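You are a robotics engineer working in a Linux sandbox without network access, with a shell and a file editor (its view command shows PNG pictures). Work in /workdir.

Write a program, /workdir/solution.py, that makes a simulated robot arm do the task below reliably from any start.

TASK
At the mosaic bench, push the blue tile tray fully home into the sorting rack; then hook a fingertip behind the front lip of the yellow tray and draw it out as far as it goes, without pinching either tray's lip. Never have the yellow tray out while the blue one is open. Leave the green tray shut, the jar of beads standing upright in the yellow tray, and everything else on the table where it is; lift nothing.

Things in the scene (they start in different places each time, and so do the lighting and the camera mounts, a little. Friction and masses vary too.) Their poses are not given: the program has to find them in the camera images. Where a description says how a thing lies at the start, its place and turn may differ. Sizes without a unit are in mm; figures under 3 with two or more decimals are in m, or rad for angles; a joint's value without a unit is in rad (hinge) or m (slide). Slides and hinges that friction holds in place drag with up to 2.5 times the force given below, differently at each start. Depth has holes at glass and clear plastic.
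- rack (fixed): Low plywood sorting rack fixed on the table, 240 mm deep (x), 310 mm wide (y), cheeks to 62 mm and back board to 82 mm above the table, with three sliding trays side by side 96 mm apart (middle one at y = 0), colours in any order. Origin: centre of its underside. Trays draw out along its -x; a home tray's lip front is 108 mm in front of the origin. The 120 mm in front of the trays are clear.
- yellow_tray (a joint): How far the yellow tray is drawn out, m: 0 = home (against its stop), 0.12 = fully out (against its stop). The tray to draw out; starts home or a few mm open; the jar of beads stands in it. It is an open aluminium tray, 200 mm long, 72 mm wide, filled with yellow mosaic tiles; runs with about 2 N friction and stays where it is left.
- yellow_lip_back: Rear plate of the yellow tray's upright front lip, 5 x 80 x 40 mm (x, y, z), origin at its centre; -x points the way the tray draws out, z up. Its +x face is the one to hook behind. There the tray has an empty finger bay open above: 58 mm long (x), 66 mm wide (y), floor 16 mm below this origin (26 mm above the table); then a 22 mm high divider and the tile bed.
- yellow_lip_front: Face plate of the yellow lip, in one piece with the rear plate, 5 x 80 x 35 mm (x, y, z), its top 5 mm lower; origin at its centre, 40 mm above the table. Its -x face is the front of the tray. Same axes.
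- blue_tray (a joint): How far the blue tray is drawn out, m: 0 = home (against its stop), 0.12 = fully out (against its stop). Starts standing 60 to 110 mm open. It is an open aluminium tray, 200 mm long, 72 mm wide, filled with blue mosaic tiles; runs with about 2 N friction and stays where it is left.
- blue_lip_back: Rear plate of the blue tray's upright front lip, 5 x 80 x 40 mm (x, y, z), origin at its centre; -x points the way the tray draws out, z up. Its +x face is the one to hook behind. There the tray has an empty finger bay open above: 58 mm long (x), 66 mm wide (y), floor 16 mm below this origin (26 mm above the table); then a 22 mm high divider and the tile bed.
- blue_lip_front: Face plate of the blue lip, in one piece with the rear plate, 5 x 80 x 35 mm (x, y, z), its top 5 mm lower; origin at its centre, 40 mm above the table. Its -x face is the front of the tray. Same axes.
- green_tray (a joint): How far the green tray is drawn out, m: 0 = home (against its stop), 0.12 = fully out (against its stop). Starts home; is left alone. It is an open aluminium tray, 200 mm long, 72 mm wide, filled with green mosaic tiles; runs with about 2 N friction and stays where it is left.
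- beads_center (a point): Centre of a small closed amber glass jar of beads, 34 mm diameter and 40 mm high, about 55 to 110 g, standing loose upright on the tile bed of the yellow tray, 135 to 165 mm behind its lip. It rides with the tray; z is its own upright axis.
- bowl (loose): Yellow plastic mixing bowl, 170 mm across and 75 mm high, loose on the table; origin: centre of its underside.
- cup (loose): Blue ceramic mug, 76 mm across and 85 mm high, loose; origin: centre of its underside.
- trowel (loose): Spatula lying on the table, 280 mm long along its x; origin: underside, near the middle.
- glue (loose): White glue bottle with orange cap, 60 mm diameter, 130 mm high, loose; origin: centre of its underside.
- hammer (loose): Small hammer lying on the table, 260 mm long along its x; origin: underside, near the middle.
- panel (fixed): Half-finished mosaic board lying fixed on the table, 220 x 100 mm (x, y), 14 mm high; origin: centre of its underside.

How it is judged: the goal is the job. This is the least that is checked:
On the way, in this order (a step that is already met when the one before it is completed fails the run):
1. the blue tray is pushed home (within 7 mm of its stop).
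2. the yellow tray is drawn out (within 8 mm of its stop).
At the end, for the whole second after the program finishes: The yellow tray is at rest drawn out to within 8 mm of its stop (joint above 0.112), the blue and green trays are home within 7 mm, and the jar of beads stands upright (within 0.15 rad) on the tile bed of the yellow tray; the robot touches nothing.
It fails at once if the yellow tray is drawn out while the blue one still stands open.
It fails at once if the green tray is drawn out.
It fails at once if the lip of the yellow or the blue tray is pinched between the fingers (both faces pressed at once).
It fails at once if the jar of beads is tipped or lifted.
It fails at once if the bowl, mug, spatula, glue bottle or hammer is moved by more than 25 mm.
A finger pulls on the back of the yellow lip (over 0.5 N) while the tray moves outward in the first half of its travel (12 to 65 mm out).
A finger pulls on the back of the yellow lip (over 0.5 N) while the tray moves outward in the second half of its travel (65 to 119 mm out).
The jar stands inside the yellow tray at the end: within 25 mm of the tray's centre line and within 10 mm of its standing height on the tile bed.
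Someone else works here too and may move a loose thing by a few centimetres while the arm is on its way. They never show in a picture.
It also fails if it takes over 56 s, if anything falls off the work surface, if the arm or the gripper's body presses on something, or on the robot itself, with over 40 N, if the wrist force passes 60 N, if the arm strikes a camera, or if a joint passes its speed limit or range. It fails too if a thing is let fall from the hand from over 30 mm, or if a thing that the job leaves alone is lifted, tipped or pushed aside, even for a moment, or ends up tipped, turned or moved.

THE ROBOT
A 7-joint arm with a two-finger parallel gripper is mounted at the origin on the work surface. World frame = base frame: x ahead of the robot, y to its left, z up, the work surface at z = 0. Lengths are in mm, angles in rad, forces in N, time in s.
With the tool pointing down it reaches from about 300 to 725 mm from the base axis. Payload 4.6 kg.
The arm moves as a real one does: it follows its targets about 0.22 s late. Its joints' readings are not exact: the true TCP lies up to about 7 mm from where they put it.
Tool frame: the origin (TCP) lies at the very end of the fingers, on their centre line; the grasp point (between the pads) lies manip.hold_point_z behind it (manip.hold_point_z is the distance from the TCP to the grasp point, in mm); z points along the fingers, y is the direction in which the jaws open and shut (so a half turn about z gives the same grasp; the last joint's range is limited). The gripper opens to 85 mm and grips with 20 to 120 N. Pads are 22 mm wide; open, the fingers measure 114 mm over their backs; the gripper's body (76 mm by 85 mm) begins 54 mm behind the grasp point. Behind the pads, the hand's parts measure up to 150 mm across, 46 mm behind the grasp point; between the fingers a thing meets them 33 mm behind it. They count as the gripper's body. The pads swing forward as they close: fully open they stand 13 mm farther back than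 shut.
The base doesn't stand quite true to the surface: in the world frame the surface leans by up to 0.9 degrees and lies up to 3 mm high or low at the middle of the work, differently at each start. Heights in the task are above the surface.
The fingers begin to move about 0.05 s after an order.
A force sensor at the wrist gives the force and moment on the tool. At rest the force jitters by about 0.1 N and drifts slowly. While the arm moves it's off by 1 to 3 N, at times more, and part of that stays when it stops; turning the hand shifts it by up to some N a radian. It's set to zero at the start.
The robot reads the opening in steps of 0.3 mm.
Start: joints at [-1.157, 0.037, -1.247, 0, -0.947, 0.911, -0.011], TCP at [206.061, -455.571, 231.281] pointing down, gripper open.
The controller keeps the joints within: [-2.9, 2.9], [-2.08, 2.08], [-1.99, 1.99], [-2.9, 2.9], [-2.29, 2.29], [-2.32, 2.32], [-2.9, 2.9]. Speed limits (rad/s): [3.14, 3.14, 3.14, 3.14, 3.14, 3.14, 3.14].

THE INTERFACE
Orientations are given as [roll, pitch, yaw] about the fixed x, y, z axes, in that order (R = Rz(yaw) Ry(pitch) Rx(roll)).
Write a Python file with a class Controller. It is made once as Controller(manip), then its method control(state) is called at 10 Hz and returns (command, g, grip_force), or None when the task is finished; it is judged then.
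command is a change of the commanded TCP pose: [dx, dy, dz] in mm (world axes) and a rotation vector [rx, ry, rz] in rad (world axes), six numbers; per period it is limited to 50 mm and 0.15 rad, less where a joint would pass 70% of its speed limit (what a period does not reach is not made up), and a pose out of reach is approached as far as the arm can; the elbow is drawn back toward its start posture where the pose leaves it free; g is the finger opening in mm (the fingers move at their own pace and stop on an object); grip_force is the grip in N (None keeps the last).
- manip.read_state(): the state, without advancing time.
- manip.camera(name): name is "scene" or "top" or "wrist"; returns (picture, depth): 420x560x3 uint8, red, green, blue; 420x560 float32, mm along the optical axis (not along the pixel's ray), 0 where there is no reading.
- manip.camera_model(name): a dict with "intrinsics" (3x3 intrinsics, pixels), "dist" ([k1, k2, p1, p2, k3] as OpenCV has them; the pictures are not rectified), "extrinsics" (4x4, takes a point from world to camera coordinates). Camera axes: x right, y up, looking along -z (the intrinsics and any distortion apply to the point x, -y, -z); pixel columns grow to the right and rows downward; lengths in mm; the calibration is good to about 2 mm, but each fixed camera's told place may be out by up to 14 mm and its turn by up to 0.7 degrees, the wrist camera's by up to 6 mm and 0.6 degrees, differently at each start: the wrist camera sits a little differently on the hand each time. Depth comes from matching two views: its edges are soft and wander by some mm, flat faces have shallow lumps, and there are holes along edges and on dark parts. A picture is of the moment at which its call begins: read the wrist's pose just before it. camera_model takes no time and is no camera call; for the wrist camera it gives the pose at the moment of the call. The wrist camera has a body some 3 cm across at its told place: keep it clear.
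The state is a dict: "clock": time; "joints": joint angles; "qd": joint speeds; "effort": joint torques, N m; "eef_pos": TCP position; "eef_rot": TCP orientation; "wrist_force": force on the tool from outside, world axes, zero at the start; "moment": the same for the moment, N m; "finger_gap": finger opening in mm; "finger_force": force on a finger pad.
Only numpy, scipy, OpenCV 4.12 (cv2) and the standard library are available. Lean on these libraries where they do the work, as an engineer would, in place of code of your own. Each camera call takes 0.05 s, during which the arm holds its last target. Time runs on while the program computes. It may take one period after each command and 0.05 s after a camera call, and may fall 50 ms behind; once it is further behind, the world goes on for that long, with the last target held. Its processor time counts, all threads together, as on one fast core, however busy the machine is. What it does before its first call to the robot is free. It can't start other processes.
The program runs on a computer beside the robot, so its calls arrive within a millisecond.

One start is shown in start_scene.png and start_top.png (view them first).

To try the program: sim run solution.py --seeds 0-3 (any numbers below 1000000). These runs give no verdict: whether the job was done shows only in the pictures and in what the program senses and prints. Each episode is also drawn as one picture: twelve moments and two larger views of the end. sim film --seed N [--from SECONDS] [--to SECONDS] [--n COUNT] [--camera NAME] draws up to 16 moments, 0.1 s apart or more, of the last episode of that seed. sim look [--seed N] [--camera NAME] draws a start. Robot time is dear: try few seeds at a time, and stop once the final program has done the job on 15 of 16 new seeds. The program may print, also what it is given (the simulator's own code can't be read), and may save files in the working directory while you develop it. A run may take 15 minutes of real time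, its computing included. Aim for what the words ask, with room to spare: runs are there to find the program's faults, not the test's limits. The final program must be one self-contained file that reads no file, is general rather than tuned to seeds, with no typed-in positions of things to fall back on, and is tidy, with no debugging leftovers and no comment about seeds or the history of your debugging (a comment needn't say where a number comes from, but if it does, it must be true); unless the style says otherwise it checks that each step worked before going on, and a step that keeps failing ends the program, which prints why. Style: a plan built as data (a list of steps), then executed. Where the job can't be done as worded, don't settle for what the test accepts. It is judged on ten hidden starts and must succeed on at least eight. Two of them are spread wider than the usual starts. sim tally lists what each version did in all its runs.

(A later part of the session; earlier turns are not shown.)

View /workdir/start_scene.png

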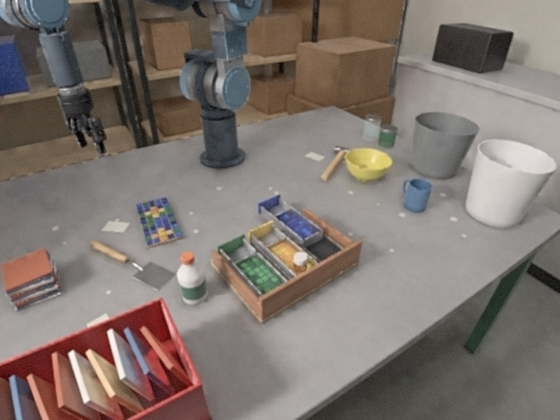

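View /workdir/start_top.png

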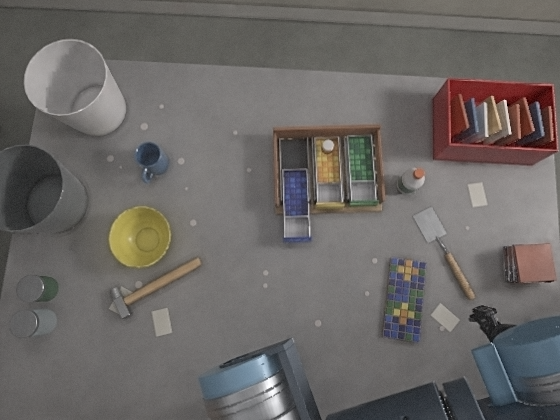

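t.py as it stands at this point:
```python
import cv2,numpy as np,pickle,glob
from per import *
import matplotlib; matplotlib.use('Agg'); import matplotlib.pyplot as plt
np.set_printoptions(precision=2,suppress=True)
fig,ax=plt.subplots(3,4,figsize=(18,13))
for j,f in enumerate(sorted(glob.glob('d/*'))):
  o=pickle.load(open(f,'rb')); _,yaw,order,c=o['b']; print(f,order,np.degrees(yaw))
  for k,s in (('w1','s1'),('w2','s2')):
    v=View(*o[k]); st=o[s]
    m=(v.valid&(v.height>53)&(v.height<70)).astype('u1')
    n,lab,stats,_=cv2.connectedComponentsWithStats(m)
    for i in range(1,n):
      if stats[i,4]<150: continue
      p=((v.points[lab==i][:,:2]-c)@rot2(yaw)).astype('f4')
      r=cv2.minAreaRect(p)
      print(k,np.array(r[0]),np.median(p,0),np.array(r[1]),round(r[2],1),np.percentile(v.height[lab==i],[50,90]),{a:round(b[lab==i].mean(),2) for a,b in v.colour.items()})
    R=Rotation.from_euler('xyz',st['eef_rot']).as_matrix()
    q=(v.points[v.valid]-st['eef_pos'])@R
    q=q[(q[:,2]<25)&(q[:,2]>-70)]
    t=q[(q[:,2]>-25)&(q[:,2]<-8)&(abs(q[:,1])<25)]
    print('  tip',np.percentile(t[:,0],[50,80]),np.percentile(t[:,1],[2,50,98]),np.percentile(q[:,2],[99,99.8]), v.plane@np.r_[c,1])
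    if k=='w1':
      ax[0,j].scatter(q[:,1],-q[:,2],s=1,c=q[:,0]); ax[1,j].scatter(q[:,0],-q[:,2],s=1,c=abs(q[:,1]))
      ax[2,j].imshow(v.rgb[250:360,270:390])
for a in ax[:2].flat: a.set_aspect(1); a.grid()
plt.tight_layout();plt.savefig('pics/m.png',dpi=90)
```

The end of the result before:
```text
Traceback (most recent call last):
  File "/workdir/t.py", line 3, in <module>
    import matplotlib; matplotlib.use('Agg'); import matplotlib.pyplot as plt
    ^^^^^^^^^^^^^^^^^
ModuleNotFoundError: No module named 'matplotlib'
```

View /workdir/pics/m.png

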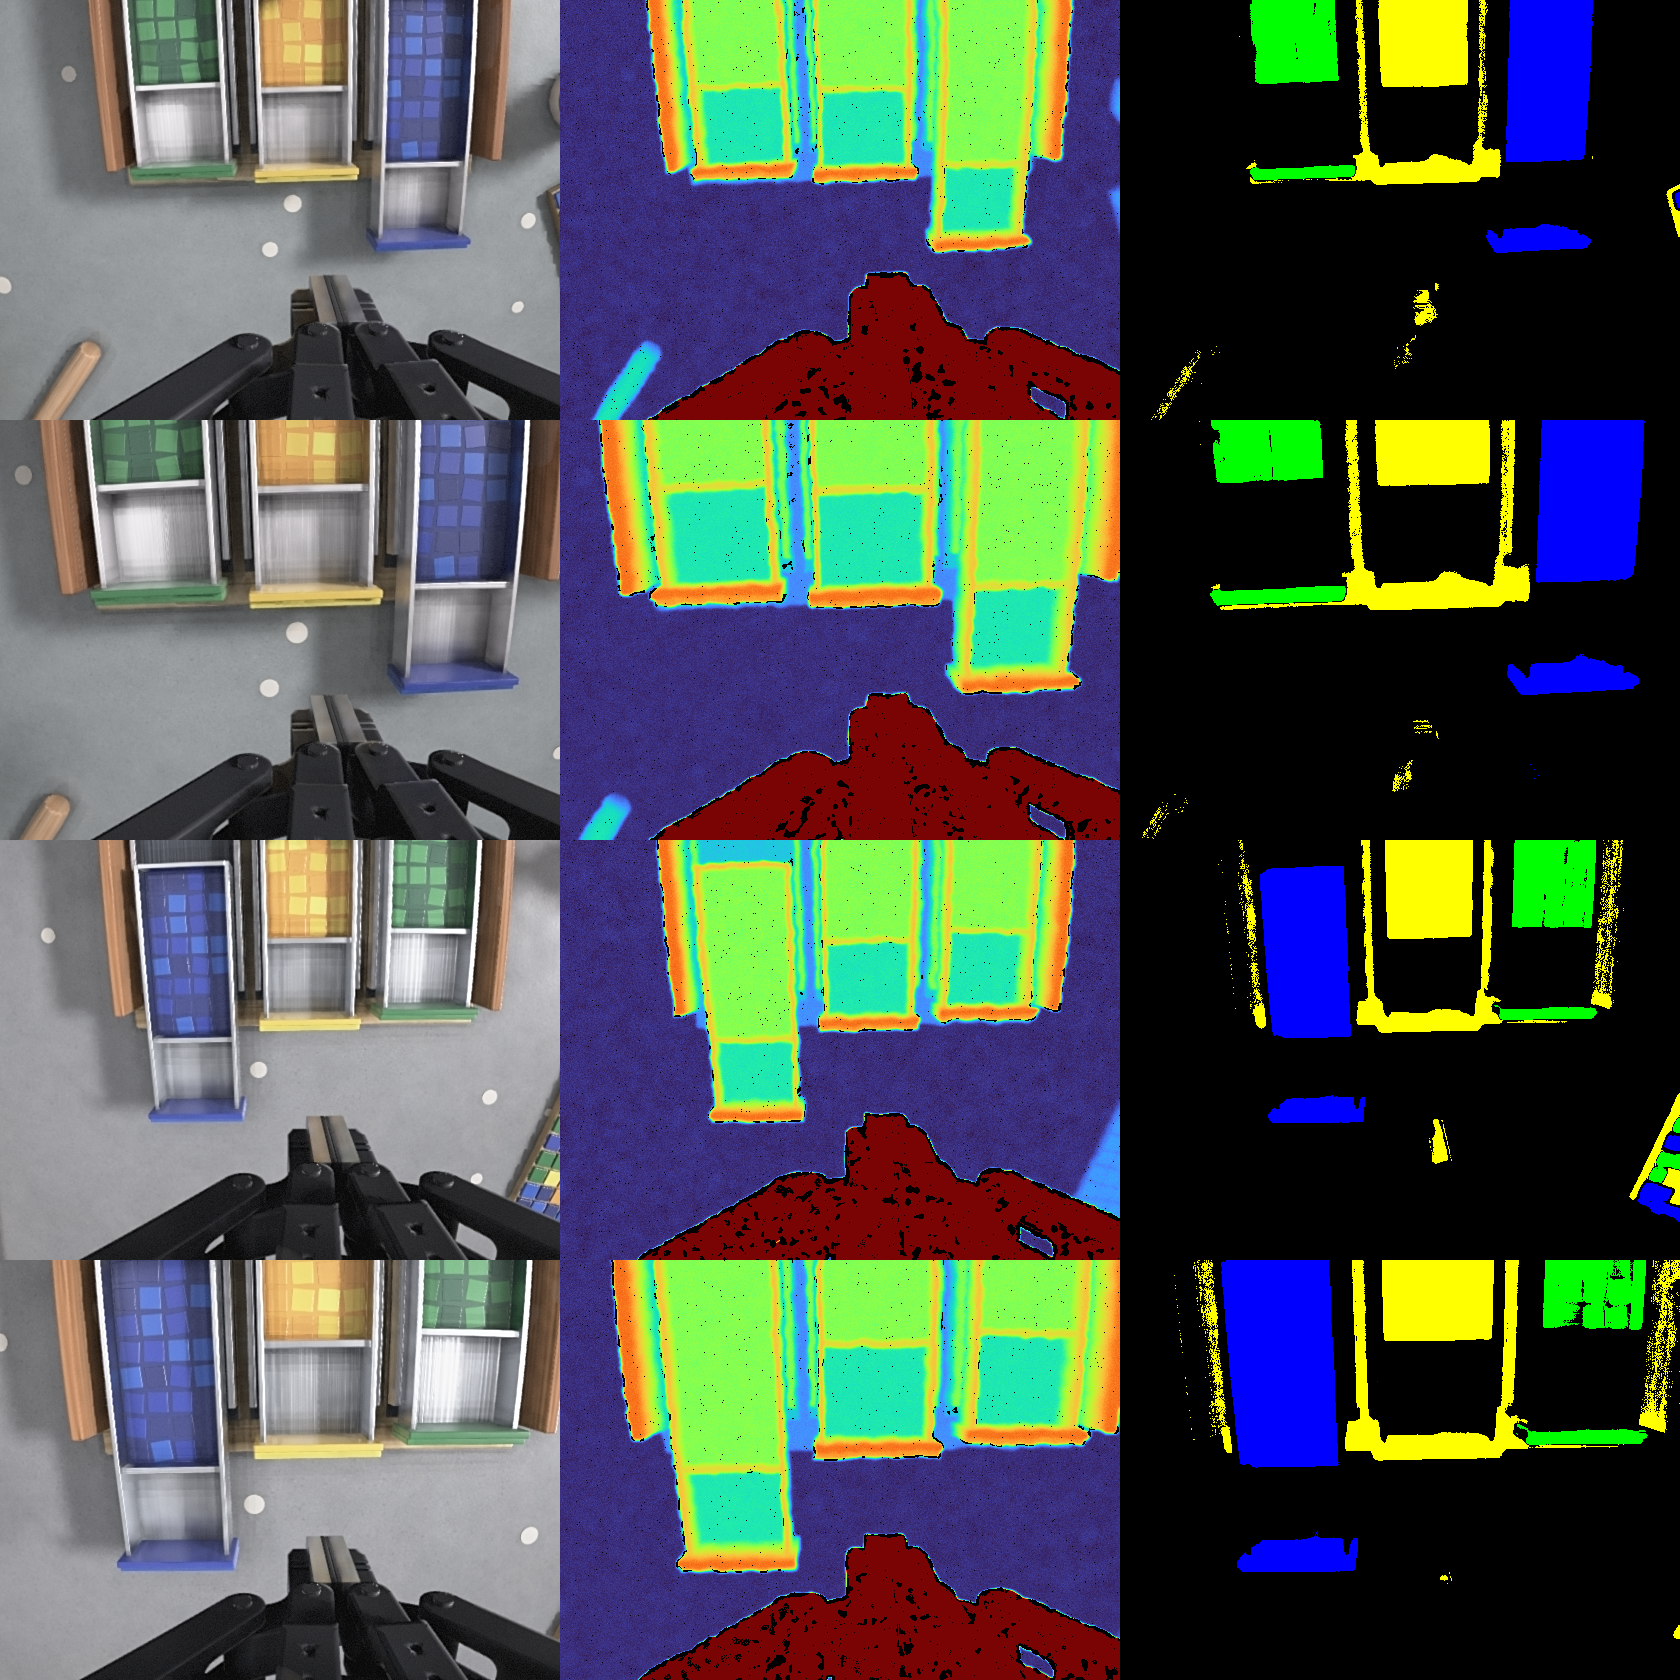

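```bash
cd /workdir; python3 - <<'E'
s=open('t.py').read()
s=s.replace("import matplotlib; matplotlib.use('Agg'); import matplotlib.pyplot as plt\n","").replace("fig,ax=plt.subplots(3,4,figsize=(18,13))","cols=[]")
s=s[:s.index("      ax[0,j]")]+'''      ims=[]
      for a in (1,0):
        im=np.full((400,400,3),255,'u1')
        for g in range(0,400,40): im[g]=200; im[:,g]=200
        im[:,200]=im[320]=(0,0,255)
        x=(q[:,a]*4+200).astype(int); y=(q[:,2]*4+320).astype(int); ok=(x>=0)&(x<400)&(y>=0)&(y<400)
        im[y[ok],x[ok]]=0; ims.append(im)
      ims.append(cv2.resize(v.rgb[250:370,270:390,::-1],(400,400)))
      cols.append(np.vstack(ims))
cv2.imwrite('pics/m.png',np.hstack(cols))
'''
open('t.py','w').write(s)
E
python3 t.py
```

View /workdir/pics/m.png

```text
d/617540.pkl (1, 0, -1) -14.999999999999998
w1 [-48.91 146.16] [-44.95 143.56] [126.77  13.22] 1.5 [60.71 62.34] {'yellow': np.float64(0.0), 'green': np.float64(0.0), 'blue': np.float64(0.0)}
w1 [ -42.63 -155.11] [ -40.77 -151.71] [119.92  14.14] 1.3 [60.26 62.16] {'yellow': np.float64(0.0), 'green': np.float64(0.0), 'blue': np.float64(0.0)}
w1 [-113.16   89.37] [-112.55   86.29] [11.   79.49] 1.0 [59.06 61.69] {'yellow': np.float64(0.0), 'green': np.float64(0.85), 'blue': np.float64(0.0)}
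w1 [-116.02   -6.08] [-114.49   -3.88] [10.41 80.12] 1.2 [59.8  62.06] {'yellow': np.float64(1.0), 'green': np.float64(0.0), 'blue': np.float64(0.0)}
w1 [-173.99 -104.3 ] [-171.4   -99.33] [11.05 81.86] 1.9 [59.62 61.87] {'yellow': np.float64(0.0), 'green': np.float64(0.0), 'blue': np.float64(1.0)}
  tip [6.97 7.82] [-11.67   0.04  15.26] [-5.88 14.18] 9.07404936200114
w2 [-62.51 145.94] [-59.22 142.44] [102.11  13.93] 2.1 [60.84 62.33] {'yellow': np.float64(0.0), 'green': np.float64(0.0), 'blue': np.float64(0.0)}
w2 [ -55.29 -155.15] [ -63.19 -151.51] [97.71 13.6 ] 3.5 [59.66 61.98] {'yellow': np.float64(0.0), 'green': np.float64(0.0), 'blue': np.float64(0.0)}
w2 [-114.16   90.55] [-112.9    86.91] [11.22 81.81] 1.9 [59.43 61.94] {'yellow': np.float64(0.0), 'green': np.float64(0.86), 'blue': np.float64(0.0)}
w2 [-116.1    -6.83] [-114.84   -7.17] [11.1  80.61] 2.2 [60.02 62.14] {'yellow': np.float64(1.0), 'green': np.float64(0.0), 'blue': np.float64(0.0)}
w2 [-174.45 -106.28] [-171.25 -100.9 ] [12.55 83.12] 0.2 [59.84 61.88] {'yellow': np.float64(0.0), 'green': np.float64(0.0), 'blue': np.float64(1.0)}
  tip [7.01 7.99] [-11.74  -0.39  14.78] [-5.58 15.85] 8.931571129578453
d/637480.pkl (-1, 0, 1) -12.5
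w1 [-51.02 143.23] [-46.86 140.43] [132.8   13.38] 0.8 [61.05 62.68] {'yellow': np.float64(0.01), 'green': np.float64(0.0), 'blue': np.float64(0.0)}
w1 [ -46.87 -160.87] [ -42.57 -156.87] [131.23  14.64] 0.5 [60.51 62.45] {'yellow': np.float64(0.11), 'green': np.float64(0.0), 'blue': np.float64(0.0)}
w1 [-116.11 -107.38] [-114.71 -103.87] [11.47 83.31] 1.4 [59.77 62.2 ] {'yellow': np.float64(0.0), 'green': np.float64(0.9), 'blue': np.float64(0.0)}
w1 [-124.87   -9.66] [-123.64   -8.64] [10.37 79.86] 1.2 [59.76 62.08] {'yellow': np.float64(1.0), 'green': np.float64(0.0), 'blue': np.float64(0.0)}
w1 [-205.18   86.28] [-202.09   83.65] [11.06 80.14] 1.1 [60.01 62.28] {'yellow': np.float64(0.0), 'green': np.float64(0.0), 'blue': np.float64(1.0)}
  tip [5.25 6.27] [-12.6   -0.05  13.49] [-4.65 13.23] 1.3943036336399404
w2 [-63.92 143.61] [-61.38 140.15] [108.39  13.9 ] 0.6 [61.04 62.64] {'yellow': np.float64(0.01), 'green': np.float64(0.0), 'blue': np.float64(0.0)}
w2 [ -58.98 -157.29] [ -71.12 -155.63] [107.84  14.73] 6.2 [59.7  62.26] {'yellow': np.float64(0.27), 'green': np.float64(0.0), 'blue': np.float64(0.0)}
w2 [-116.53 -106.7 ] [-115.02 -102.76] [10.89 83.99] 1.0 [59.91 62.22] {'yellow': np.float64(0.0), 'green': np.float64(0.86), 'blue': np.float64(0.0)}
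w2 [-125.49  -10.21] [-123.97   -8.46] [10.34 80.72] 1.0 [59.74 62.21] {'yellow': np.float64(1.0), 'green': np.float64(0.0), 'blue': np.float64(0.0)}
w2 [-206.06   86.52] [-202.41   84.56] [12.07 82.42] 1.4 [60.03 62.31] {'yellow': np.float64(0.0), 'green': np.float64(0.0), 'blue': np.float64(1.0)}
  tip [4.98 6.28] [-12.49  -0.61  14.02] [-3.53 15.43] 1.760640337251611
d/638692.pkl (-1, 1, 0) 2.5
w1 [-42.06 162.  ] [-39.87 158.42] [ 14.05 115.24] 89.1 [60.94 62.61] {'yellow': np.float64(0.01), 'green': np.float64(0.0), 'blue': np.float64(0.0)}
w1 [ -40.25 -141.24] [ -37.7  -137.95] [ 14.37 113.53] 89.9 [60.76 62.57] {'yellow': np.float64(0.02), 'green': np.float64(0.0), 'blue': np.float64(0.0)}
w1 [-100.81  -87.3 ] [-100.15  -85.27] [10.01 81.08] 1.3 [59.5  62.03] {'yellow': np.float64(0.0), 'green': np.float64(0.95), 'blue': np.float64(0.0)}
w1 [-104.09  106.78] [-103.3   103.61] [11.22 82.47] 0.6 [59.83 62.33] {'yellow': np.float64(1.0), 'green': np.float64(0.0), 'blue': np.float64(0.0)}
w1 [-210.31   21.16] [-207.94   25.86] [16.46 53.31] 7.6 [59.55 62.45] {'yellow': np.float64(0.0), 'green': np.float64(0.0), 'blue': np.float64(1.0)}
  tip [10.2  11.04] [-13.37  -2.51  12.7 ] [-6.27 13.55] 5.585404958428947
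w2 [-55.01 162.46] [-53.09 158.06] [92.09 15.26] 0.5 [60.96 62.6 ] {'yellow': np.float64(0.0), 'green': np.float64(0.0), 'blue': np.float64(0.0)}
w2 [ -52.82 -142.18] [ -50.8  -137.69] [90.66 14.82] 0.1 [60.69 62.53] {'yellow': np.float64(0.02), 'green': np.float64(0.0), 'blue': np.float64(0.0)}
w2 [-101.16  -87.45] [-100.44  -84.06] [10.87 84.  ] 0.2 [59.31 62.11] {'yellow': np.float64(0.0), 'green': np.float64(0.91), 'blue': np.float64(0.0)}
w2 [-104.68  106.57] [-103.83  103.8 ] [10.93 83.93] 0.7 [59.98 62.45] {'yellow': np.float64(1.0), 'green': np.float64(0.0), 'blue': np.float64(0.0)}
w2 [-207.17   30.7 ] [-207.36   30.15] [21.26 37.57] 0.4 [59.89 62.2 ] {'yellow': np.float64(0.0), 'green': np.float64(0.0), 'blue': np.float64(0.99)}
  tip [10.6  11.11] [-13.71  -2.11  13.31] [-7.45 11.08] 5.954413087204847
d/689941.pkl (0, -1, 1) 12.5
w1 [-38.75 134.88] [-39.69 133.02] [106.81  13.53] 0.6 [60.88 62.55] {'yellow': np.float64(0.0), 'green': np.float64(0.0), 'blue': np.float64(0.0)}
w1 [ -34.13 -166.41] [ -32.82 -162.57] [107.01  14.2 ] 2.1 [60.43 62.31] {'yellow': np.float64(0.0), 'green': np.float64(0.0), 'blue': np.float64(0.0)}
w1 [-93.38 -16.01] [-92.77 -13.91] [10.11 79.18] 1.1 [59.15 61.85] {'yellow': np.float64(0.0), 'green': np.float64(0.86), 'blue': np.float64(0.0)}
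w1 [ -99.85 -112.64] [ -99.18 -108.36] [11.15 81.71] 0.9 [59.08 61.79] {'yellow': np.float64(1.0), 'green': np.float64(0.0), 'blue': np.float64(0.0)}
w1 [-179.75   78.82] [-177.49   75.87] [11.39 78.61] 0.9 [60.03 62.07] {'yellow': np.float64(0.0), 'green': np.float64(0.0), 'blue': np.float64(1.0)}
  tip [7.74 8.69] [-17.41  -5.58   9.26] [-7.35  7.92] 2.8166957286895826
w2 [-51.8  136.37] [-50.92 132.83] [83.45 13.88] 1.0 [60.89 62.42] {'yellow': np.float64(0.0), 'green': np.float64(0.0), 'blue': np.float64(0.0)}
w2 [ -74.44 -161.68] [ -77.02 -161.68] [24.69  4.22] 6.2 [55.03 56.98] {'yellow': np.float64(0.0), 'green': np.float64(0.0), 'blue': np.float64(0.0)}
w2 [-93.98 -16.22] [-93.34 -15.92] [10.43 80.66] 1.2 [59.13 61.94] {'yellow': np.float64(0.0), 'green': np.float64(0.92), 'blue': np.float64(0.0)}
w2 [-100.65 -113.99] [ -99.46 -106.57] [11.25 84.8 ] 0.2 [59.31 62.04] {'yellow': np.float64(1.0), 'green': np.float64(0.0), 'blue': np.float64(0.0)}
w2 [-180.03   80.15] [-176.62   77.21] [81.9  12.16] 89.7 [60.03 62.18] {'yellow': np.float64(0.0), 'green': np.float64(0.0), 'blue': np.float64(1.0)}
  tip [7.58 8.54] [-17.71  -5.65   9.56] [-6.5   9.89] 2.8536334372275673
```

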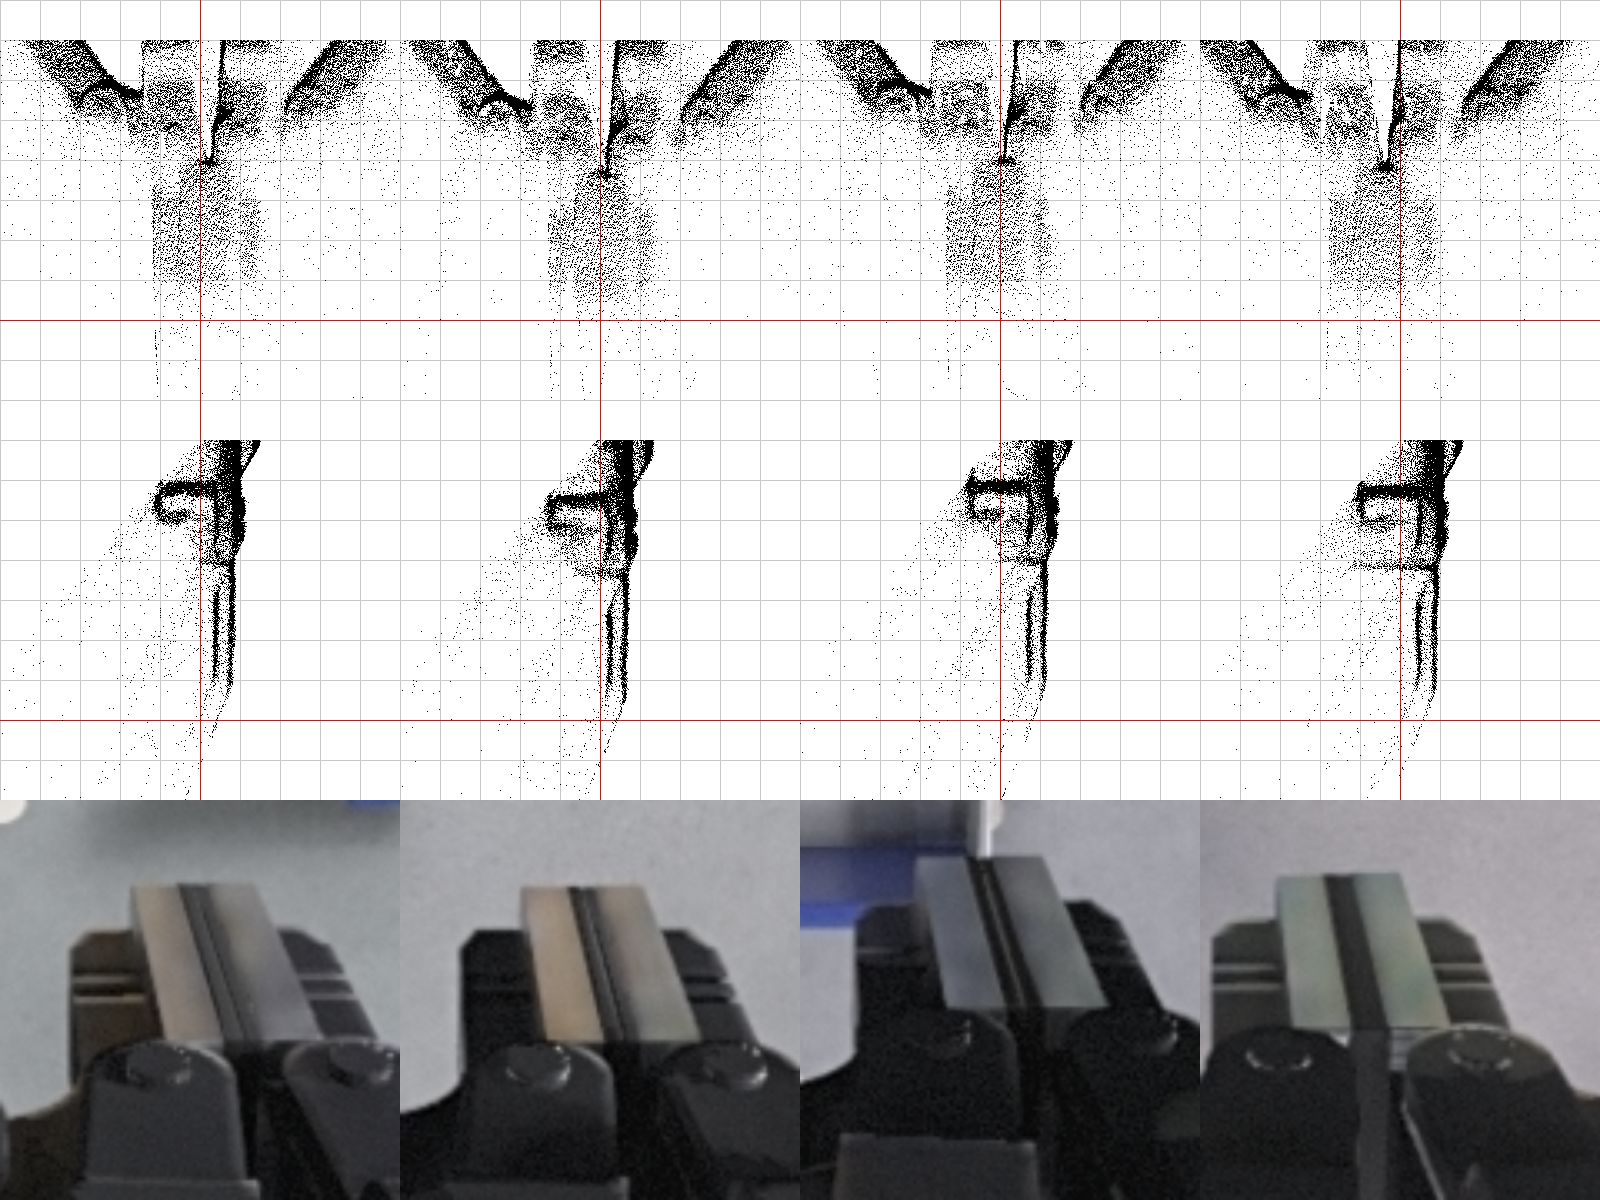

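```bash
cd /workdir; cat > solution.py <<'E'
"""Push the blue tray home, then hook the yellow tray and draw it out.

The top camera finds the rack roughly; the wrist camera then measures the three
lips. The hand stays shut throughout and works as a single finger, so it cannot
pinch. Each tray is driven until its stop is felt, and then checked by eye.

Units are mm, rad, N and s. Rack coordinates: x into the rack, y to the left,
z above the table.
"""
import itertools
from dataclasses import dataclass, field

import cv2
import numpy as np
from scipy.spatial.transform import Rotation

# Rack and hand
TRAY_PITCH = 96.0
TRAVEL = 120.0
HOME_LIP_X = -103.0             # centre of the lip of a tray that is home
LIP_THICKNESS, LIP_WIDTH = 10, 80
BAY_LENGTH = 58.0
BED_X, BED_LENGTH, BED_WIDTH = 30.0, 132.0, 60.0
PAD_HALF_WIDTH = 11.0
TOUCH = LIP_THICKNESS / 2 + PAD_HALF_WIDTH   # lip centre to TCP, in contact
HUES = {"green": (45, 90), "yellow": (14, 38), "blue": (100, 132)}

# Motion
PERIOD = 0.1
TIME_LIMIT = 56.0
GRIP_FORCE = 20.0
WORK_HEIGHT = 41.0              # between the bay's floor (26) and the lip's top (62)
HOVER_HEIGHT = 105.0
LOOKOUT = (-190.0, 0.0, 250.0)  # from here the fingers hide no lip, however far out
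FAST, CAREFUL, SLIDE, MEET, CREEP = 260.0, 60.0, 45.0, 18.0, 4.0   # mm/s
TURN_SPEED = 0.6
STOP_ZONE = 6.0                 # a stop is expected within this of where it was seen
STOP_FORCE = 8.0                # rise over the sliding drag that marks a stop
BUMP_FORCE = 20.0
OPENING_TOLERANCE = 5.0
ATTEMPTS = 3


@dataclass(frozen=True)
class Step:
    name: str
    seconds: float              # time that an attempt needs
    actions: list               # (name of a Controller method, its arguments...)
    openings: dict = field(default_factory=dict)   # must be seen afterwards


def tray_step(name, tray, standoff, opening, openings):
    """Lower the finger `standoff` behind the lip (negative: in front of it),
    drive the tray to the stop at `opening`, withdraw and look."""
    return Step(name, 15.0, [
        ("check_way", tray, standoff, opening),
        ("go_to_lip", tray, standoff, HOVER_HEIGHT, FAST),
        ("go_to_lip", tray, standoff, WORK_HEIGHT, CAREFUL),
        ("slide_to_stop", tray, np.sign(standoff), opening),
        ("withdraw",),
        ("survey",),
    ], openings)


PLAN = [
    Step("find the rack", 8.0, [("find_rack",), ("survey",)]),
    tray_step("push the blue tray home", "blue", -(TOUCH + 12.0), 0.0,
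              {"blue": 0.0, "green": 0.0}),
    tray_step("draw the yellow tray out", "yellow", (LIP_THICKNESS + BAY_LENGTH) / 2 - 2.0, TRAVEL,
              {"yellow": TRAVEL, "blue": 0.0, "green": 0.0}),
]


class StepFailed(Exception):
    """An attempt at a step went wrong; the message says how."""


# ---------------------------------------------------------------- perception

def turn(angle):
    c, s = np.cos(angle), np.sin(angle)
    return np.array([[c, -s], [s, c]])


@dataclass
class Rack:
    origin: np.ndarray          # world x, y
    yaw: float
    plane: np.ndarray           # table: z = plane . (x, y, 1)
    lanes: dict                 # tray -> y of its centre line

    def to_world(self, x, y, z):
        xy = self.origin + turn(self.yaw) @ (x, y)
        return np.append(xy, z + self.plane @ np.append(xy, 1.0))

    def from_world(self, points):
        return (points[..., :2] - self.origin) @ turn(self.yaw)

    @property
    def inward(self):
        return np.array([np.cos(self.yaw), np.sin(self.yaw), 0.0])


class View:
    """One picture as world points, with their heights and colour classes."""

    def __init__(self, manip, camera, state=None):
        """For the wrist camera, give the arm's `state` to correct its mount."""
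        model = manip.camera_model(camera)
        rgb, depth = manip.camera(camera)
        self.valid = depth > 0
        self.points = back_project(model, depth)
        if state is not None:
            self.points -= mount_error(self.points[self.valid], state)
        self.plane = fit_table(self.points[::4, ::4][self.valid[::4, ::4]])
        self.height = self.points[..., 2] - self.points[..., :2] @ self.plane[:2] - self.plane[2]

        grey = np.median(rgb[self.between(-5, 5)][::7], axis=0) + 1.0   # white balance on the table
        balanced = np.clip(rgb * (grey.mean() / grey), 0, 255).astype(np.uint8)
        hsv = cv2.cvtColor(balanced, cv2.COLOR_RGB2HSV)
        self.colour = {tray: cv2.inRange(hsv, (low, 45, 20), (high, 255, 255)) > 0
                       for tray, (low, high) in HUES.items()}

    def between(self, low, high):
        return self.valid & (self.height > low) & (self.height < high)

    def coloured(self, tray, low, high):
        return self.points[self.colour[tray] & self.between(low, high)]


def back_project(model, depth):
    rows, cols = depth.shape
    pixels = np.dstack(np.meshgrid(np.arange(cols), np.arange(rows))).astype(np.float32)
    xy = cv2.undistortPoints(pixels.reshape(-1, 1, 2), model["intrinsics"], model["dist"])
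    xy = xy.reshape(rows, cols, 2)
    pose = np.linalg.inv(model["extrinsics"])
    local = np.dstack([xy[..., 0] * depth, -xy[..., 1] * depth, -depth])
    return local @ pose[:3, :3].T + pose[:3, 3]


def mount_error(points, state):
    """World offset between where the shut fingertips are seen and where they are."""
    axes = Rotation.from_euler("xyz", state["eef_rot"]).as_matrix()
    x, y, z = ((points - state["eef_pos"]) @ axes).T
    tips = (np.abs(x) < 25) & (np.abs(y) < 25) & (z > -27) & (z < -10)
    if tips.sum() < 200:
        return np.zeros(3)
    error = [np.percentile(x[tips], 80) - PAD_HALF_WIDTH, np.percentile(y[tips], [2, 98]).mean(), 0]
    return axes @ np.clip(error, -8, 8)


def fit_table(points):
    points = points[np.abs(points[:, 2]) < 35]
    if len(points) < 500:
        raise StepFailed("the table is not in view")
    basis = np.c_[points[:, :2], np.ones(len(points))]
    plane = np.array([0.0, 0.0, np.median(points[:, 2])])
    for band in (20, 10, 6, 4, 4):
        near = np.abs(points[:, 2] - basis @ plane) < band
        plane = np.linalg.lstsq(basis[near], points[near, 2], rcond=None)[0]
    return plane


def box_fill(xy, box, cell, count):
    """For a count x count grid about the origin: the share of a box (x size,
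    y size) centred on each cell that the points cover."""
    index = np.round(xy / cell).astype(int) + count // 2
    index = index[((index >= 0) & (index < count)).all(axis=1)]
    grid = np.zeros((count, count), np.float32)
    grid[index[:, 0], index[:, 1]] = 1
    return cv2.blur(grid, (round(box[1] / cell) | 1, round(box[0] / cell) | 1))


def match_rack(view):
    """Rough rack pose and tray order: the best match to three tile beds side by
    side, of which the blue one may stand anywhere along its travel."""
    cell, count = 4.0, 300
    beds = {tray: view.coloured(tray, 22, 70)[:, :2] for tray in HUES}
    if min(map(len, beds.values())) < 100:
        raise StepFailed("the three trays are not all in view")
    centre = np.median(beds["green"], axis=0)
    travel, pitch = round(TRAVEL / cell), round(TRAY_PITCH / cell)
    best_score, best = 0.1, None
    for yaw in np.radians(np.arange(-60, 61, 2.5)):
        fill = {tray: box_fill((xy - centre) @ turn(yaw), (BED_LENGTH, BED_WIDTH), cell, count)
                for tray, xy in beds.items()}
        fill["blue"] = cv2.dilate(fill["blue"], np.ones((travel + 1, 1), np.uint8), anchor=(0, travel))
        for order in itertools.permutations((-1, 0, 1)):
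            slots = dict(zip(HUES, order))
            score = np.prod([np.roll(fill[tray], -slots[tray] * pitch, 1) for tray in HUES], axis=0)
            peak = np.unravel_index(score.argmax(), score.shape)
            if score[peak] > best_score:
                origin = centre + turn(yaw) @ ((np.array(peak) - count // 2) * cell - (BED_X, 0))
                lanes = {tray: slot * TRAY_PITCH for tray, slot in slots.items()}
                best_score, best = score[peak], Rack(origin, yaw, view.plane, lanes)
    if best is None:
        raise StepFailed("nothing in view matches the rack")
    return best


def lip_points(view, rack, tray):
    """Rack x, y of the points on the top of a tray's lip."""
    cell, count = 2.0, 110
    middle = np.array([HOME_LIP_X - TRAVEL / 2, rack.lanes[tray]])
    xy = rack.from_world(view.coloured(tray, 53, 70))
    fill = box_fill(xy - middle, (LIP_THICKNESS, LIP_WIDTH), cell, count)
    peak = np.unravel_index(fill.argmax(), fill.shape)
    if fill[peak] < 0.5:
        raise StepFailed(f"the {tray} lip is not in view")
    centre = middle + (np.array(peak) - count // 2) * cell
    return xy[(np.abs(xy - centre) < (LIP_THICKNESS, LIP_WIDTH / 2 + 4)).all(axis=1)]


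def lip_centres(view, rack):
    return {tray: np.percentile(lip_points(view, rack, tray), [8, 92], axis=0).mean(axis=0)
            for tray in HUES}


def refine_rack(view, rough):
    """Yaw from the run of the lips, place from their lanes and from the green
    lip, which is home."""
    lips = [lip_points(view, rough, tray) for tray in HUES]
    x, y = np.vstack([lip - lip.mean(axis=0) for lip in lips]).T
    rack = Rack(rough.origin, rough.yaw - np.arctan(x @ y / (y @ y)), view.plane, rough.lanes)
    centres = lip_centres(view, rack)
    sideways = [centres[tray][1] - rack.lanes[tray] for tray in HUES]
    if np.ptp(sideways) > 12:
        raise StepFailed("the lips are not spaced as the rack's are")
    rack.origin = rack.to_world(centres["green"][0] - HOME_LIP_X, np.mean(sideways), 0)[:2]
    return rack


# ------------------------------------------------------------------- control

class Controller:
    """Runs PLAN. Actions are generators that yield one pose change per period."""

    def __init__(self, manip):
        self.manip = manip
        self.state = None
        self.position = None    # commanded TCP pose
        self.rotation = None
        self.rack = None
        self.rack_is_rough = True
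        self.view = None        # the last survey, and the openings it showed
        self.openings = {}
        self.back_off = None    # move that frees the finger from what it presses
        self.program = self.run(PLAN)

    def control(self, state):
        self.state = state
        command = next(self.program, None)
        return None if command is None else (command, 0.0, GRIP_FORCE)

    def run(self, plan):
        self.adopt_pose()
        for step in plan:
            if not (yield from self.attempt(step)):
                return
        print(f"done after {self.state['clock']:.1f} s")

    def attempt(self, step):
        """Carry out a step, trying again if it fails. Returns whether it worked."""
        actions = step.actions
        for number in range(1, ATTEMPTS + 1):
            if self.state["clock"] + step.seconds > TIME_LIMIT:
                print(f"stopped: no time left to {step.name}")
                return False
            try:
                for action, *arguments in actions:
                    yield from getattr(self, action)(*arguments)
                self.check_openings(step.openings)
                return True
            except StepFailed as failure:
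                print(f"attempt {number} to {step.name} failed: {failure}")
            try:
                yield from self.withdraw()
            except StepFailed as failure:
                print(f"stopped: cannot withdraw: {failure}")
                return False
            if not self.rack_is_rough:
                actions = [("survey",)] + step.actions
        print(f"stopped: could not {step.name}")
        return False

    def check_openings(self, wanted):
        for tray, opening in wanted.items():
            if abs(self.openings[tray] - opening) > OPENING_TOLERANCE:
                raise StepFailed(f"the {tray} tray is {self.openings[tray]:.0f} mm out, not {opening:.0f}")

    # Actions

    def find_rack(self):
        yield from self.hold(1)
        try:
            self.rack = match_rack(View(self.manip, "top"))
        except StepFailed:
            self.rack = match_rack(View(self.manip, "scene"))
        self.rack_is_rough = True

    def survey(self):
        """Look at the lips from above and measure how far out each tray is."""
        yield from self.move(self.rack.to_world(*LOOKOUT), FAST)
        if self.state["finger_gap"] > 3:
            raise StepFailed("the fingers are not shut")
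        self.view = View(self.manip, "wrist", self.manip.read_state())
        if self.rack_is_rough:
            self.rack = refine_rack(self.view, self.rack)
            self.rack_is_rough = False
        self.openings = {tray: HOME_LIP_X - centre[0]
                         for tray, centre in lip_centres(self.view, self.rack).items()}
        print("openings:", ", ".join(f"{tray} {out:.1f}" for tray, out in self.openings.items()))

    def check_way(self, tray, standoff, opening):
        """Make sure that nothing stands where the fingers or the hand will pass."""
        x, y = np.moveaxis(self.rack.from_world(self.view.points), -1, 0)
        aside = np.abs(y - self.rack.lanes[tray])
        lip = HOME_LIP_X - self.openings[tray]
        first, last = sorted([lip + standoff, HOME_LIP_X - opening + np.sign(standoff) * TOUCH])
        fingers = (x > first - TOUCH) & (x < lip - TOUCH) & (aside < 20)
        hand = (x > first - 45) & (x < last + 45) & (aside < 75)
        blocked = (fingers & self.view.between(WORK_HEIGHT - 3, 180)
                   | hand & self.view.between(WORK_HEIGHT + 60, 180))
        if cv2.erode(blocked.astype(np.uint8), np.ones((5, 5), np.uint8)).sum() > 10:
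            yield from self.hold(10)
            raise StepFailed(f"something stands in the way of the {tray} tray")

    def go_to_lip(self, tray, standoff, height, speed):
        x = HOME_LIP_X - self.openings[tray] + standoff
        yield from self.move(self.rack.to_world(x, self.rack.lanes[tray], height), speed)

    def slide_to_stop(self, tray, side, opening):
        """Drive a tray from behind its lip (side +1) or in front of it (side -1):
        meet the lip gently, slide, then creep until the stop is felt."""
        direction = -side * self.rack.inward
        start = self.rack.from_world(self.position)[0]
        to_lip = side * (start - HOME_LIP_X + self.openings[tray]) - TOUCH
        to_stop = side * (start - HOME_LIP_X + opening) - TOUCH
        free_force = self.state["wrist_force"]
        self.back_off = -10.0 * direction
        done, drags = 0.0, []
        while done < to_stop + 2.5 * STOP_ZONE:
            force = self.state["wrist_force"] - free_force
            drag = -force @ direction
            to_zone = to_stop - STOP_ZONE - done
            if to_zone > 0:
                drags.append(drag)
            elif drag > np.median(drags[-12:] or [0.0]) + STOP_FORCE:
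                return
            if np.linalg.norm(force) > BUMP_FORCE:
                raise StepFailed(f"the {tray} tray jammed")
            speed = min(SLIDE, MEET + 2.0 * max(done - to_lip - 5.0, 0.0), CREEP + 2.5 * max(to_zone, 0.0))
            done += speed * PERIOD
            yield self.aim(self.rack.to_world(start - side * done, self.rack.lanes[tray], WORK_HEIGHT))
        raise StepFailed(f"the stop of the {tray} tray was not felt")

    def withdraw(self):
        """Free the finger from whatever it presses and rise clear of the rack."""
        if self.back_off is not None:
            offset, self.back_off = self.back_off, None
            yield self.aim(self.position + 0.3 * offset)
            yield self.aim(self.position + 0.3 * offset)
            yield self.aim(self.position + 0.4 * offset)
            yield from self.hold(4)
        if self.rack is not None:
            above = self.rack.to_world(*self.rack.from_world(self.position), HOVER_HEIGHT)
            if above[2] > self.position[2] + 1:
                yield from self.move(above, 2 * CAREFUL)

    # Motion

    def adopt_pose(self):
        """Take the pose of the resting arm as the commanded one."""
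        self.position = np.array(self.state["eef_pos"], float)
        self.rotation = Rotation.from_euler("xyz", self.state["eef_rot"])

    def aim(self, position, spin=(0.0, 0.0, 0.0)):
        command = np.concatenate([position - self.position, spin])
        self.position = position
        self.rotation = Rotation.from_rotvec(spin) * self.rotation
        return command

    def hold(self, periods):
        for _ in range(periods):
            yield np.zeros(6)

    def move(self, goal, speed):
        """Go straight to `goal`, fingers down and jaws along the lips, and come to rest."""
        start = self.position
        way = goal - start
        length = np.linalg.norm(way)
        spin = (Rotation.from_euler("xyz", [np.pi, 0, self.rack.yaw]) * self.rotation.inv()).as_rotvec()
        periods = int(max(length / speed, np.linalg.norm(spin) / TURN_SPEED, 0.4) / PERIOD) + 1
        shares = (1 - np.cos(np.linspace(0, np.pi, periods + 1))) / 2
        free_force = self.state["wrist_force"]
        for index in range(1, periods + 15):
            if np.linalg.norm(self.state["wrist_force"] - free_force) > BUMP_FORCE:
                yield self.aim(self.state["eef_pos"] - 5.0 * way / max(length, 1.0))
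                yield from self.hold(5)
                raise StepFailed("the hand bumped into something")
            if index <= periods:
                yield self.aim(start + shares[index] * way, (shares[index] - shares[index - 1]) * spin)
            elif (np.linalg.norm(self.state["eef_pos"] - goal) < 1.5
                  and np.abs(self.state["qd"]).max() < 0.01):
                return
            else:
                yield np.zeros(6)
        self.adopt_pose()
        if np.linalg.norm(self.position - goal) > 4.0:
            raise StepFailed("the arm did not reach its goal")
E
cat > mkdev.sh <<'E'
cat solution.py > dev.py; cat >> dev.py <<'X'

_C=Controller
class Controller(_C):
    def slide_to_stop(s,tray,side,opening):
        f0=s.state['wrist_force']; L=[]
        try:
            for c in _C.slide_to_stop(s,tray,side,opening):
                L.append((s.rack.from_world(s.state['eef_pos'])[0]-(HOME_LIP_X-opening+side*TOUCH),*((s.state['wrist_force']-f0)[:2]@turn(s.rack.yaw)),(s.state['wrist_force']-f0)[2]))
                yield c
        finally:
            L.append((s.rack.from_world(s.state['eef_pos'])[0]-(HOME_LIP_X-opening+side*TOUCH),*((s.state['wrist_force']-f0)[:2]@turn(s.rack.yaw)),(s.state['wrist_force']-f0)[2]))
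            print(tray,'t',s.state['clock'],'rack',s.rack.origin.round(),round(s.rack.yaw,2),'q',s.state['joints'].round(2))
            print(' '.join('%.1f:%.1f/%.1f/%.1f'%l for l in L[:-8:3]+L[-8:]))
X
E
sh mkdev.sh; sim run dev.py --seeds 0,3
```

```text
seed 0: ran (26.6 s, 0.1 s of it while the program computed)
  peaks (forces smoothed over 0.04 s; joint_speed as a share of its limit): {'wrist_N': 15.93, 'joint_speed': 0.3}
  printed:
    openings: green -0.0, yellow 4.2, blue 63.6
    blue t 10.1 rack [611. -80.] -0.24 q [-0.31  0.08 -1.6  -0.   -0.86  0.61 -0.07]
    -75.5:0.0/0.0/0.0 -73.8:0.0/-0.2/0.4 -68.6:0.5/0.1/0.6 -63.7:-4.5/-2.7/2.1 -58.1:-4.4/-3.2/1.3 -50.7:-4.8/-3.1/1.6 -39.1:-4.7/-2.5/0.2 -25.8:-4.5/-2.5/-0.1 -14.6:-4.1/-2.2/-2.8 -8.7:-4.1/-1.0/-3.2 -6.2:-4.2/-0.9/-3.8 -4.8:-4.1/-0.2/-3.7 -3.6:-4.3/0.0/-3.7 -2.4:-4.2/0.2/-3.8 -2.0:-4.2/0.3/-3.3 -1.6:-4.4/0.3/-3.5 -1.2:-4.1/0.4/-3.1 -0.8:-4.2/0.3/-3.2 -0.5:-5.4/0.4/-1.9 -0.5:-8.1/0.1/-0.0 -0.5:-10.1/-0.2/2.3 -0.5:-12.6/-0.6/4.5
    openings: green 0.3, yellow 4.5, blue -1.7
    yellow t 22.25 rack [611. -80.] -0.24 q [-0.09 -0.19 -1.84 -0.   -0.99  0.51  0.15]
    131.6:0.0/0.0/0.0 130.1:0.3/-0.2/-0.3 124.6:-0.1/-0.4/-0.3 119.2:-0.1/-0.0/-0.1 114.1:3.9/-1.0/-2.2 108.3:3.3/-0.4/-1.8 99.7:3.3/0.1/-0.9 87.2:3.0/0.7/1.0 73.8:2.9/-0.4/2.2 60.2:3.0/0.3/3.0 46.7:3.1/0.6/2.5 33.2:3.3/0.1/3.0 20.0:2.7/0.8/3.0 11.3:2.9/0.3/2.8 7.4:2.9/0.4/2.3 5.6:3.1/0.6/2.6 4.4:3.2/0.6/2.6 3.2:3.0/0.7/2.8 2.0:3.2/0.6/2.6 0.8:2.6/0.8/2.7 0.4:3.1/1.0/2.6 -0.0:2.9/1.1/2.5 -0.3:4.5/0.2/1.7 -0.3:6.8/-0.7/-0.3 -0.3:8.9/-0.7/-2.1 -0.3:10.8/-0.7/-4.3 -0.3:13.1/-1.0/-6.0
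    openings: green 0.2, yellow 118.1, blue -1.6
    done after 25.2 s
seed 3: ran (27.92 s, 0.12 s of it while the program computed)
  peaks (forces smoothed over 0.04 s; joint_speed as a share of its limit): {'wrist_N': 18.21, 'joint_speed': 0.31}
  printed:
    openings: green -0.0, yellow 3.0, blue 108.6
    blue t 10.925 rack [640.  42.] 0.04 q [ 0.06  0.17 -1.52 -0.   -0.82  0.64  0.01]
    -120.5:0.0/0.0/0.0 -118.8:0.2/-0.5/0.5 -113.6:-0.2/-0.3/-0.0 -109.0:-4.7/-0.7/3.6 -103.0:-4.4/2.2/1.6 -95.5:-4.4/2.5/0.7 -83.9:-4.1/2.3/0.2 -70.5:-4.0/1.9/-1.4 -57.0:-4.7/1.6/-2.4 -43.4:-4.2/1.2/-4.1 -29.8:-4.3/-0.2/-4.4 -17.2:-4.0/-0.4/-4.7 -9.9:-3.9/-1.0/-4.6 -6.7:-4.4/-1.7/-4.5 -5.2:-4.1/-1.7/-4.5 -4.0:-4.1/-2.1/-4.6 -2.8:-4.0/-2.2/-4.3 -2.4:-4.5/-1.9/-4.2 -2.0:-4.4/-2.1/-4.1 -1.6:-4.4/-2.0/-4.0 -1.3:-5.3/-2.2/-3.2 -1.3:-7.5/-2.4/-1.5 -1.3:-10.0/-2.6/0.8 -1.2:-12.2/-2.5/2.5
    openings: green -0.2, yellow 2.6, blue -0.4
    yellow t 23.575 rack [640.  42.] 0.04 q [ 0.28 -0.08 -1.75 -0.   -0.92  0.54  0.24]
    133.5:0.0/0.0/0.0 131.9:0.0/0.2/0.4 126.5:0.3/-0.2/0.1 121.1:0.2/-0.4/0.3 116.5:5.7/-1.0/-4.1 110.5:5.3/0.5/-2.8 102.1:5.5/0.8/-3.0 89.7:5.1/1.3/-3.0 76.3:5.2/1.1/-2.6 62.8:5.5/1.7/-2.5 49.4:5.4/1.6/-1.7 35.9:5.2/3.2/-1.9 22.6:4.9/3.5/-1.3 13.1:4.8/3.8/-0.5 8.7:5.1/4.3/-0.4 6.7:5.1/4.2/-0.4 5.4:4.9/4.5/-0.1 4.3:5.2/4.4/-0.0 3.1:5.1/4.4/0.1 1.9:4.9/4.6/0.1 0.7:5.1/4.6/-0.1 0.3:5.1/4.6/-0.0 -0.1:5.1/4.8/0.3 -0.5:5.0/4.9/-0.1 -0.8:6.1/4.2/-0.7 -0.9:8.4/3.3/-2.3 -0.9:10.7/2.3/-3.9 -0.9:12.8/1.6/-5.8 -0.9:15.1/0.8/-7.7
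    openings: green 0.0, yellow 120.0, blue -0.0
    done after 26.6 s
seed 0 drawn, picture: /workdir/pics/film_7_0.png
seed 3 drawn, picture: /workdir/pics/film_7_3.png
2 run
```

View /workdir/pics/film_7_0.png

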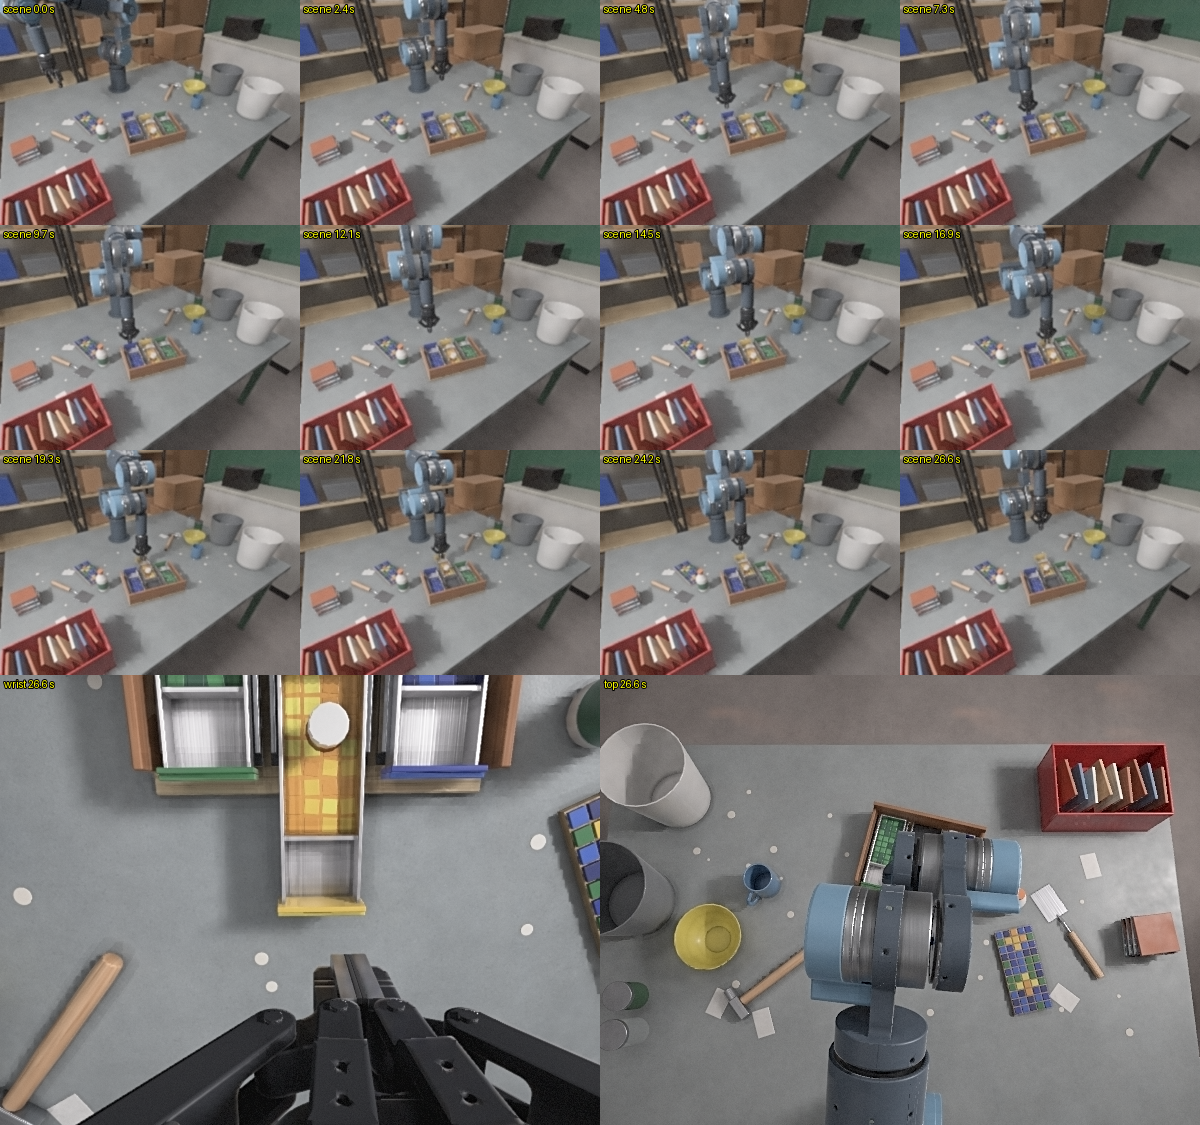

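```bash
cd /workdir; cat solution.py > reach.py; cat >> reach.py <<'E'
_C=Controller
class Controller(_C):
    def run(s,plan):
        s.adopt_pose(); s.rack=Rack(np.zeros(2),0.,np.zeros(3),{})
        for p in [(400,0,250),(400,0,45),(370,0,45),(350,0,45),(335,0,45),(320,0,45),(305,0,45),(305,0,105),(340,0,250)]:
            try: yield from s.move(np.array(p,float),200 if p[0]==400 or p[2]>50 else 40)
            except StepFailed as e: print(e)
            print(p,s.state['eef_pos'].round(1),s.state['eef_rot'].round(3),s.state['joints'].round(3))
E
sim run reach.py --seeds 1
```

```text
seed 1: ran (14.1 s)
  peaks (forces smoothed over 0.04 s; joint_speed as a share of its limit): {'wrist_N': 0.77, 'joint_speed': 0.25}
  printed:
    (400, 0, 250) [399.8  -0.6 250.2] [-3.142e+00 -1.000e-03 -1.000e-03] [-0.016 -0.261 -1.45   0.    -1.111  0.841 -0.015]
    (400, 0, 45) [ 4.002e+02 -2.000e-01  4.580e+01] [-3.142e+00 -1.000e-03 -0.000e+00] [-0.015 -0.221 -1.867  0.    -1.004  0.491 -0.014]
    (370, 0, 45) [ 3.703e+02 -2.000e-01  4.530e+01] [ 3.142e+00 -1.000e-03  0.000e+00] [-0.016 -0.31  -1.932 -0.    -1.079  0.439 -0.016]
    (350, 0, 45) [ 3.503e+02 -2.000e-01  4.530e+01] [ 3.141e+00 -1.000e-03 -0.000e+00] [-0.017 -0.356 -1.958 -0.    -1.165  0.373 -0.017]
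    (335, 0, 45) [ 3.353e+02 -2.000e-01  4.530e+01] [ 3.142e+00 -1.000e-03 -0.000e+00] [-0.017 -0.38  -1.969 -0.    -1.246  0.307 -0.017]
    (320, 0, 45) [ 3.202e+02 -2.000e-01  4.530e+01] [ 3.142e+00 -1.000e-03 -0.000e+00] [-0.018 -0.399 -1.975 -0.    -1.336  0.229 -0.018]
    (305, 0, 45) [ 3.052e+02 -2.000e-01  4.530e+01] [ 3.142e+00 -1.000e-03 -0.000e+00] [-0.019 -0.412 -1.979 -0.    -1.43   0.143 -0.019]
    (305, 0, 105) [ 3.050e+02 -2.000e-01  1.048e+02] [ 3.142e+00 -1.000e-03 -0.000e+00] [-0.019 -0.443 -1.856 -0.    -1.492  0.236 -0.019]
    (340, 0, 250) [ 3.401e+02 -2.000e-01  2.503e+02] [ 3.142e+00 -1.000e-03 -0.000e+00] [-0.017 -0.372 -1.486 -0.    -1.369  0.658 -0.017]
seed 1 drawn, picture: /workdir/pics/film_8_1.png
1 run
```

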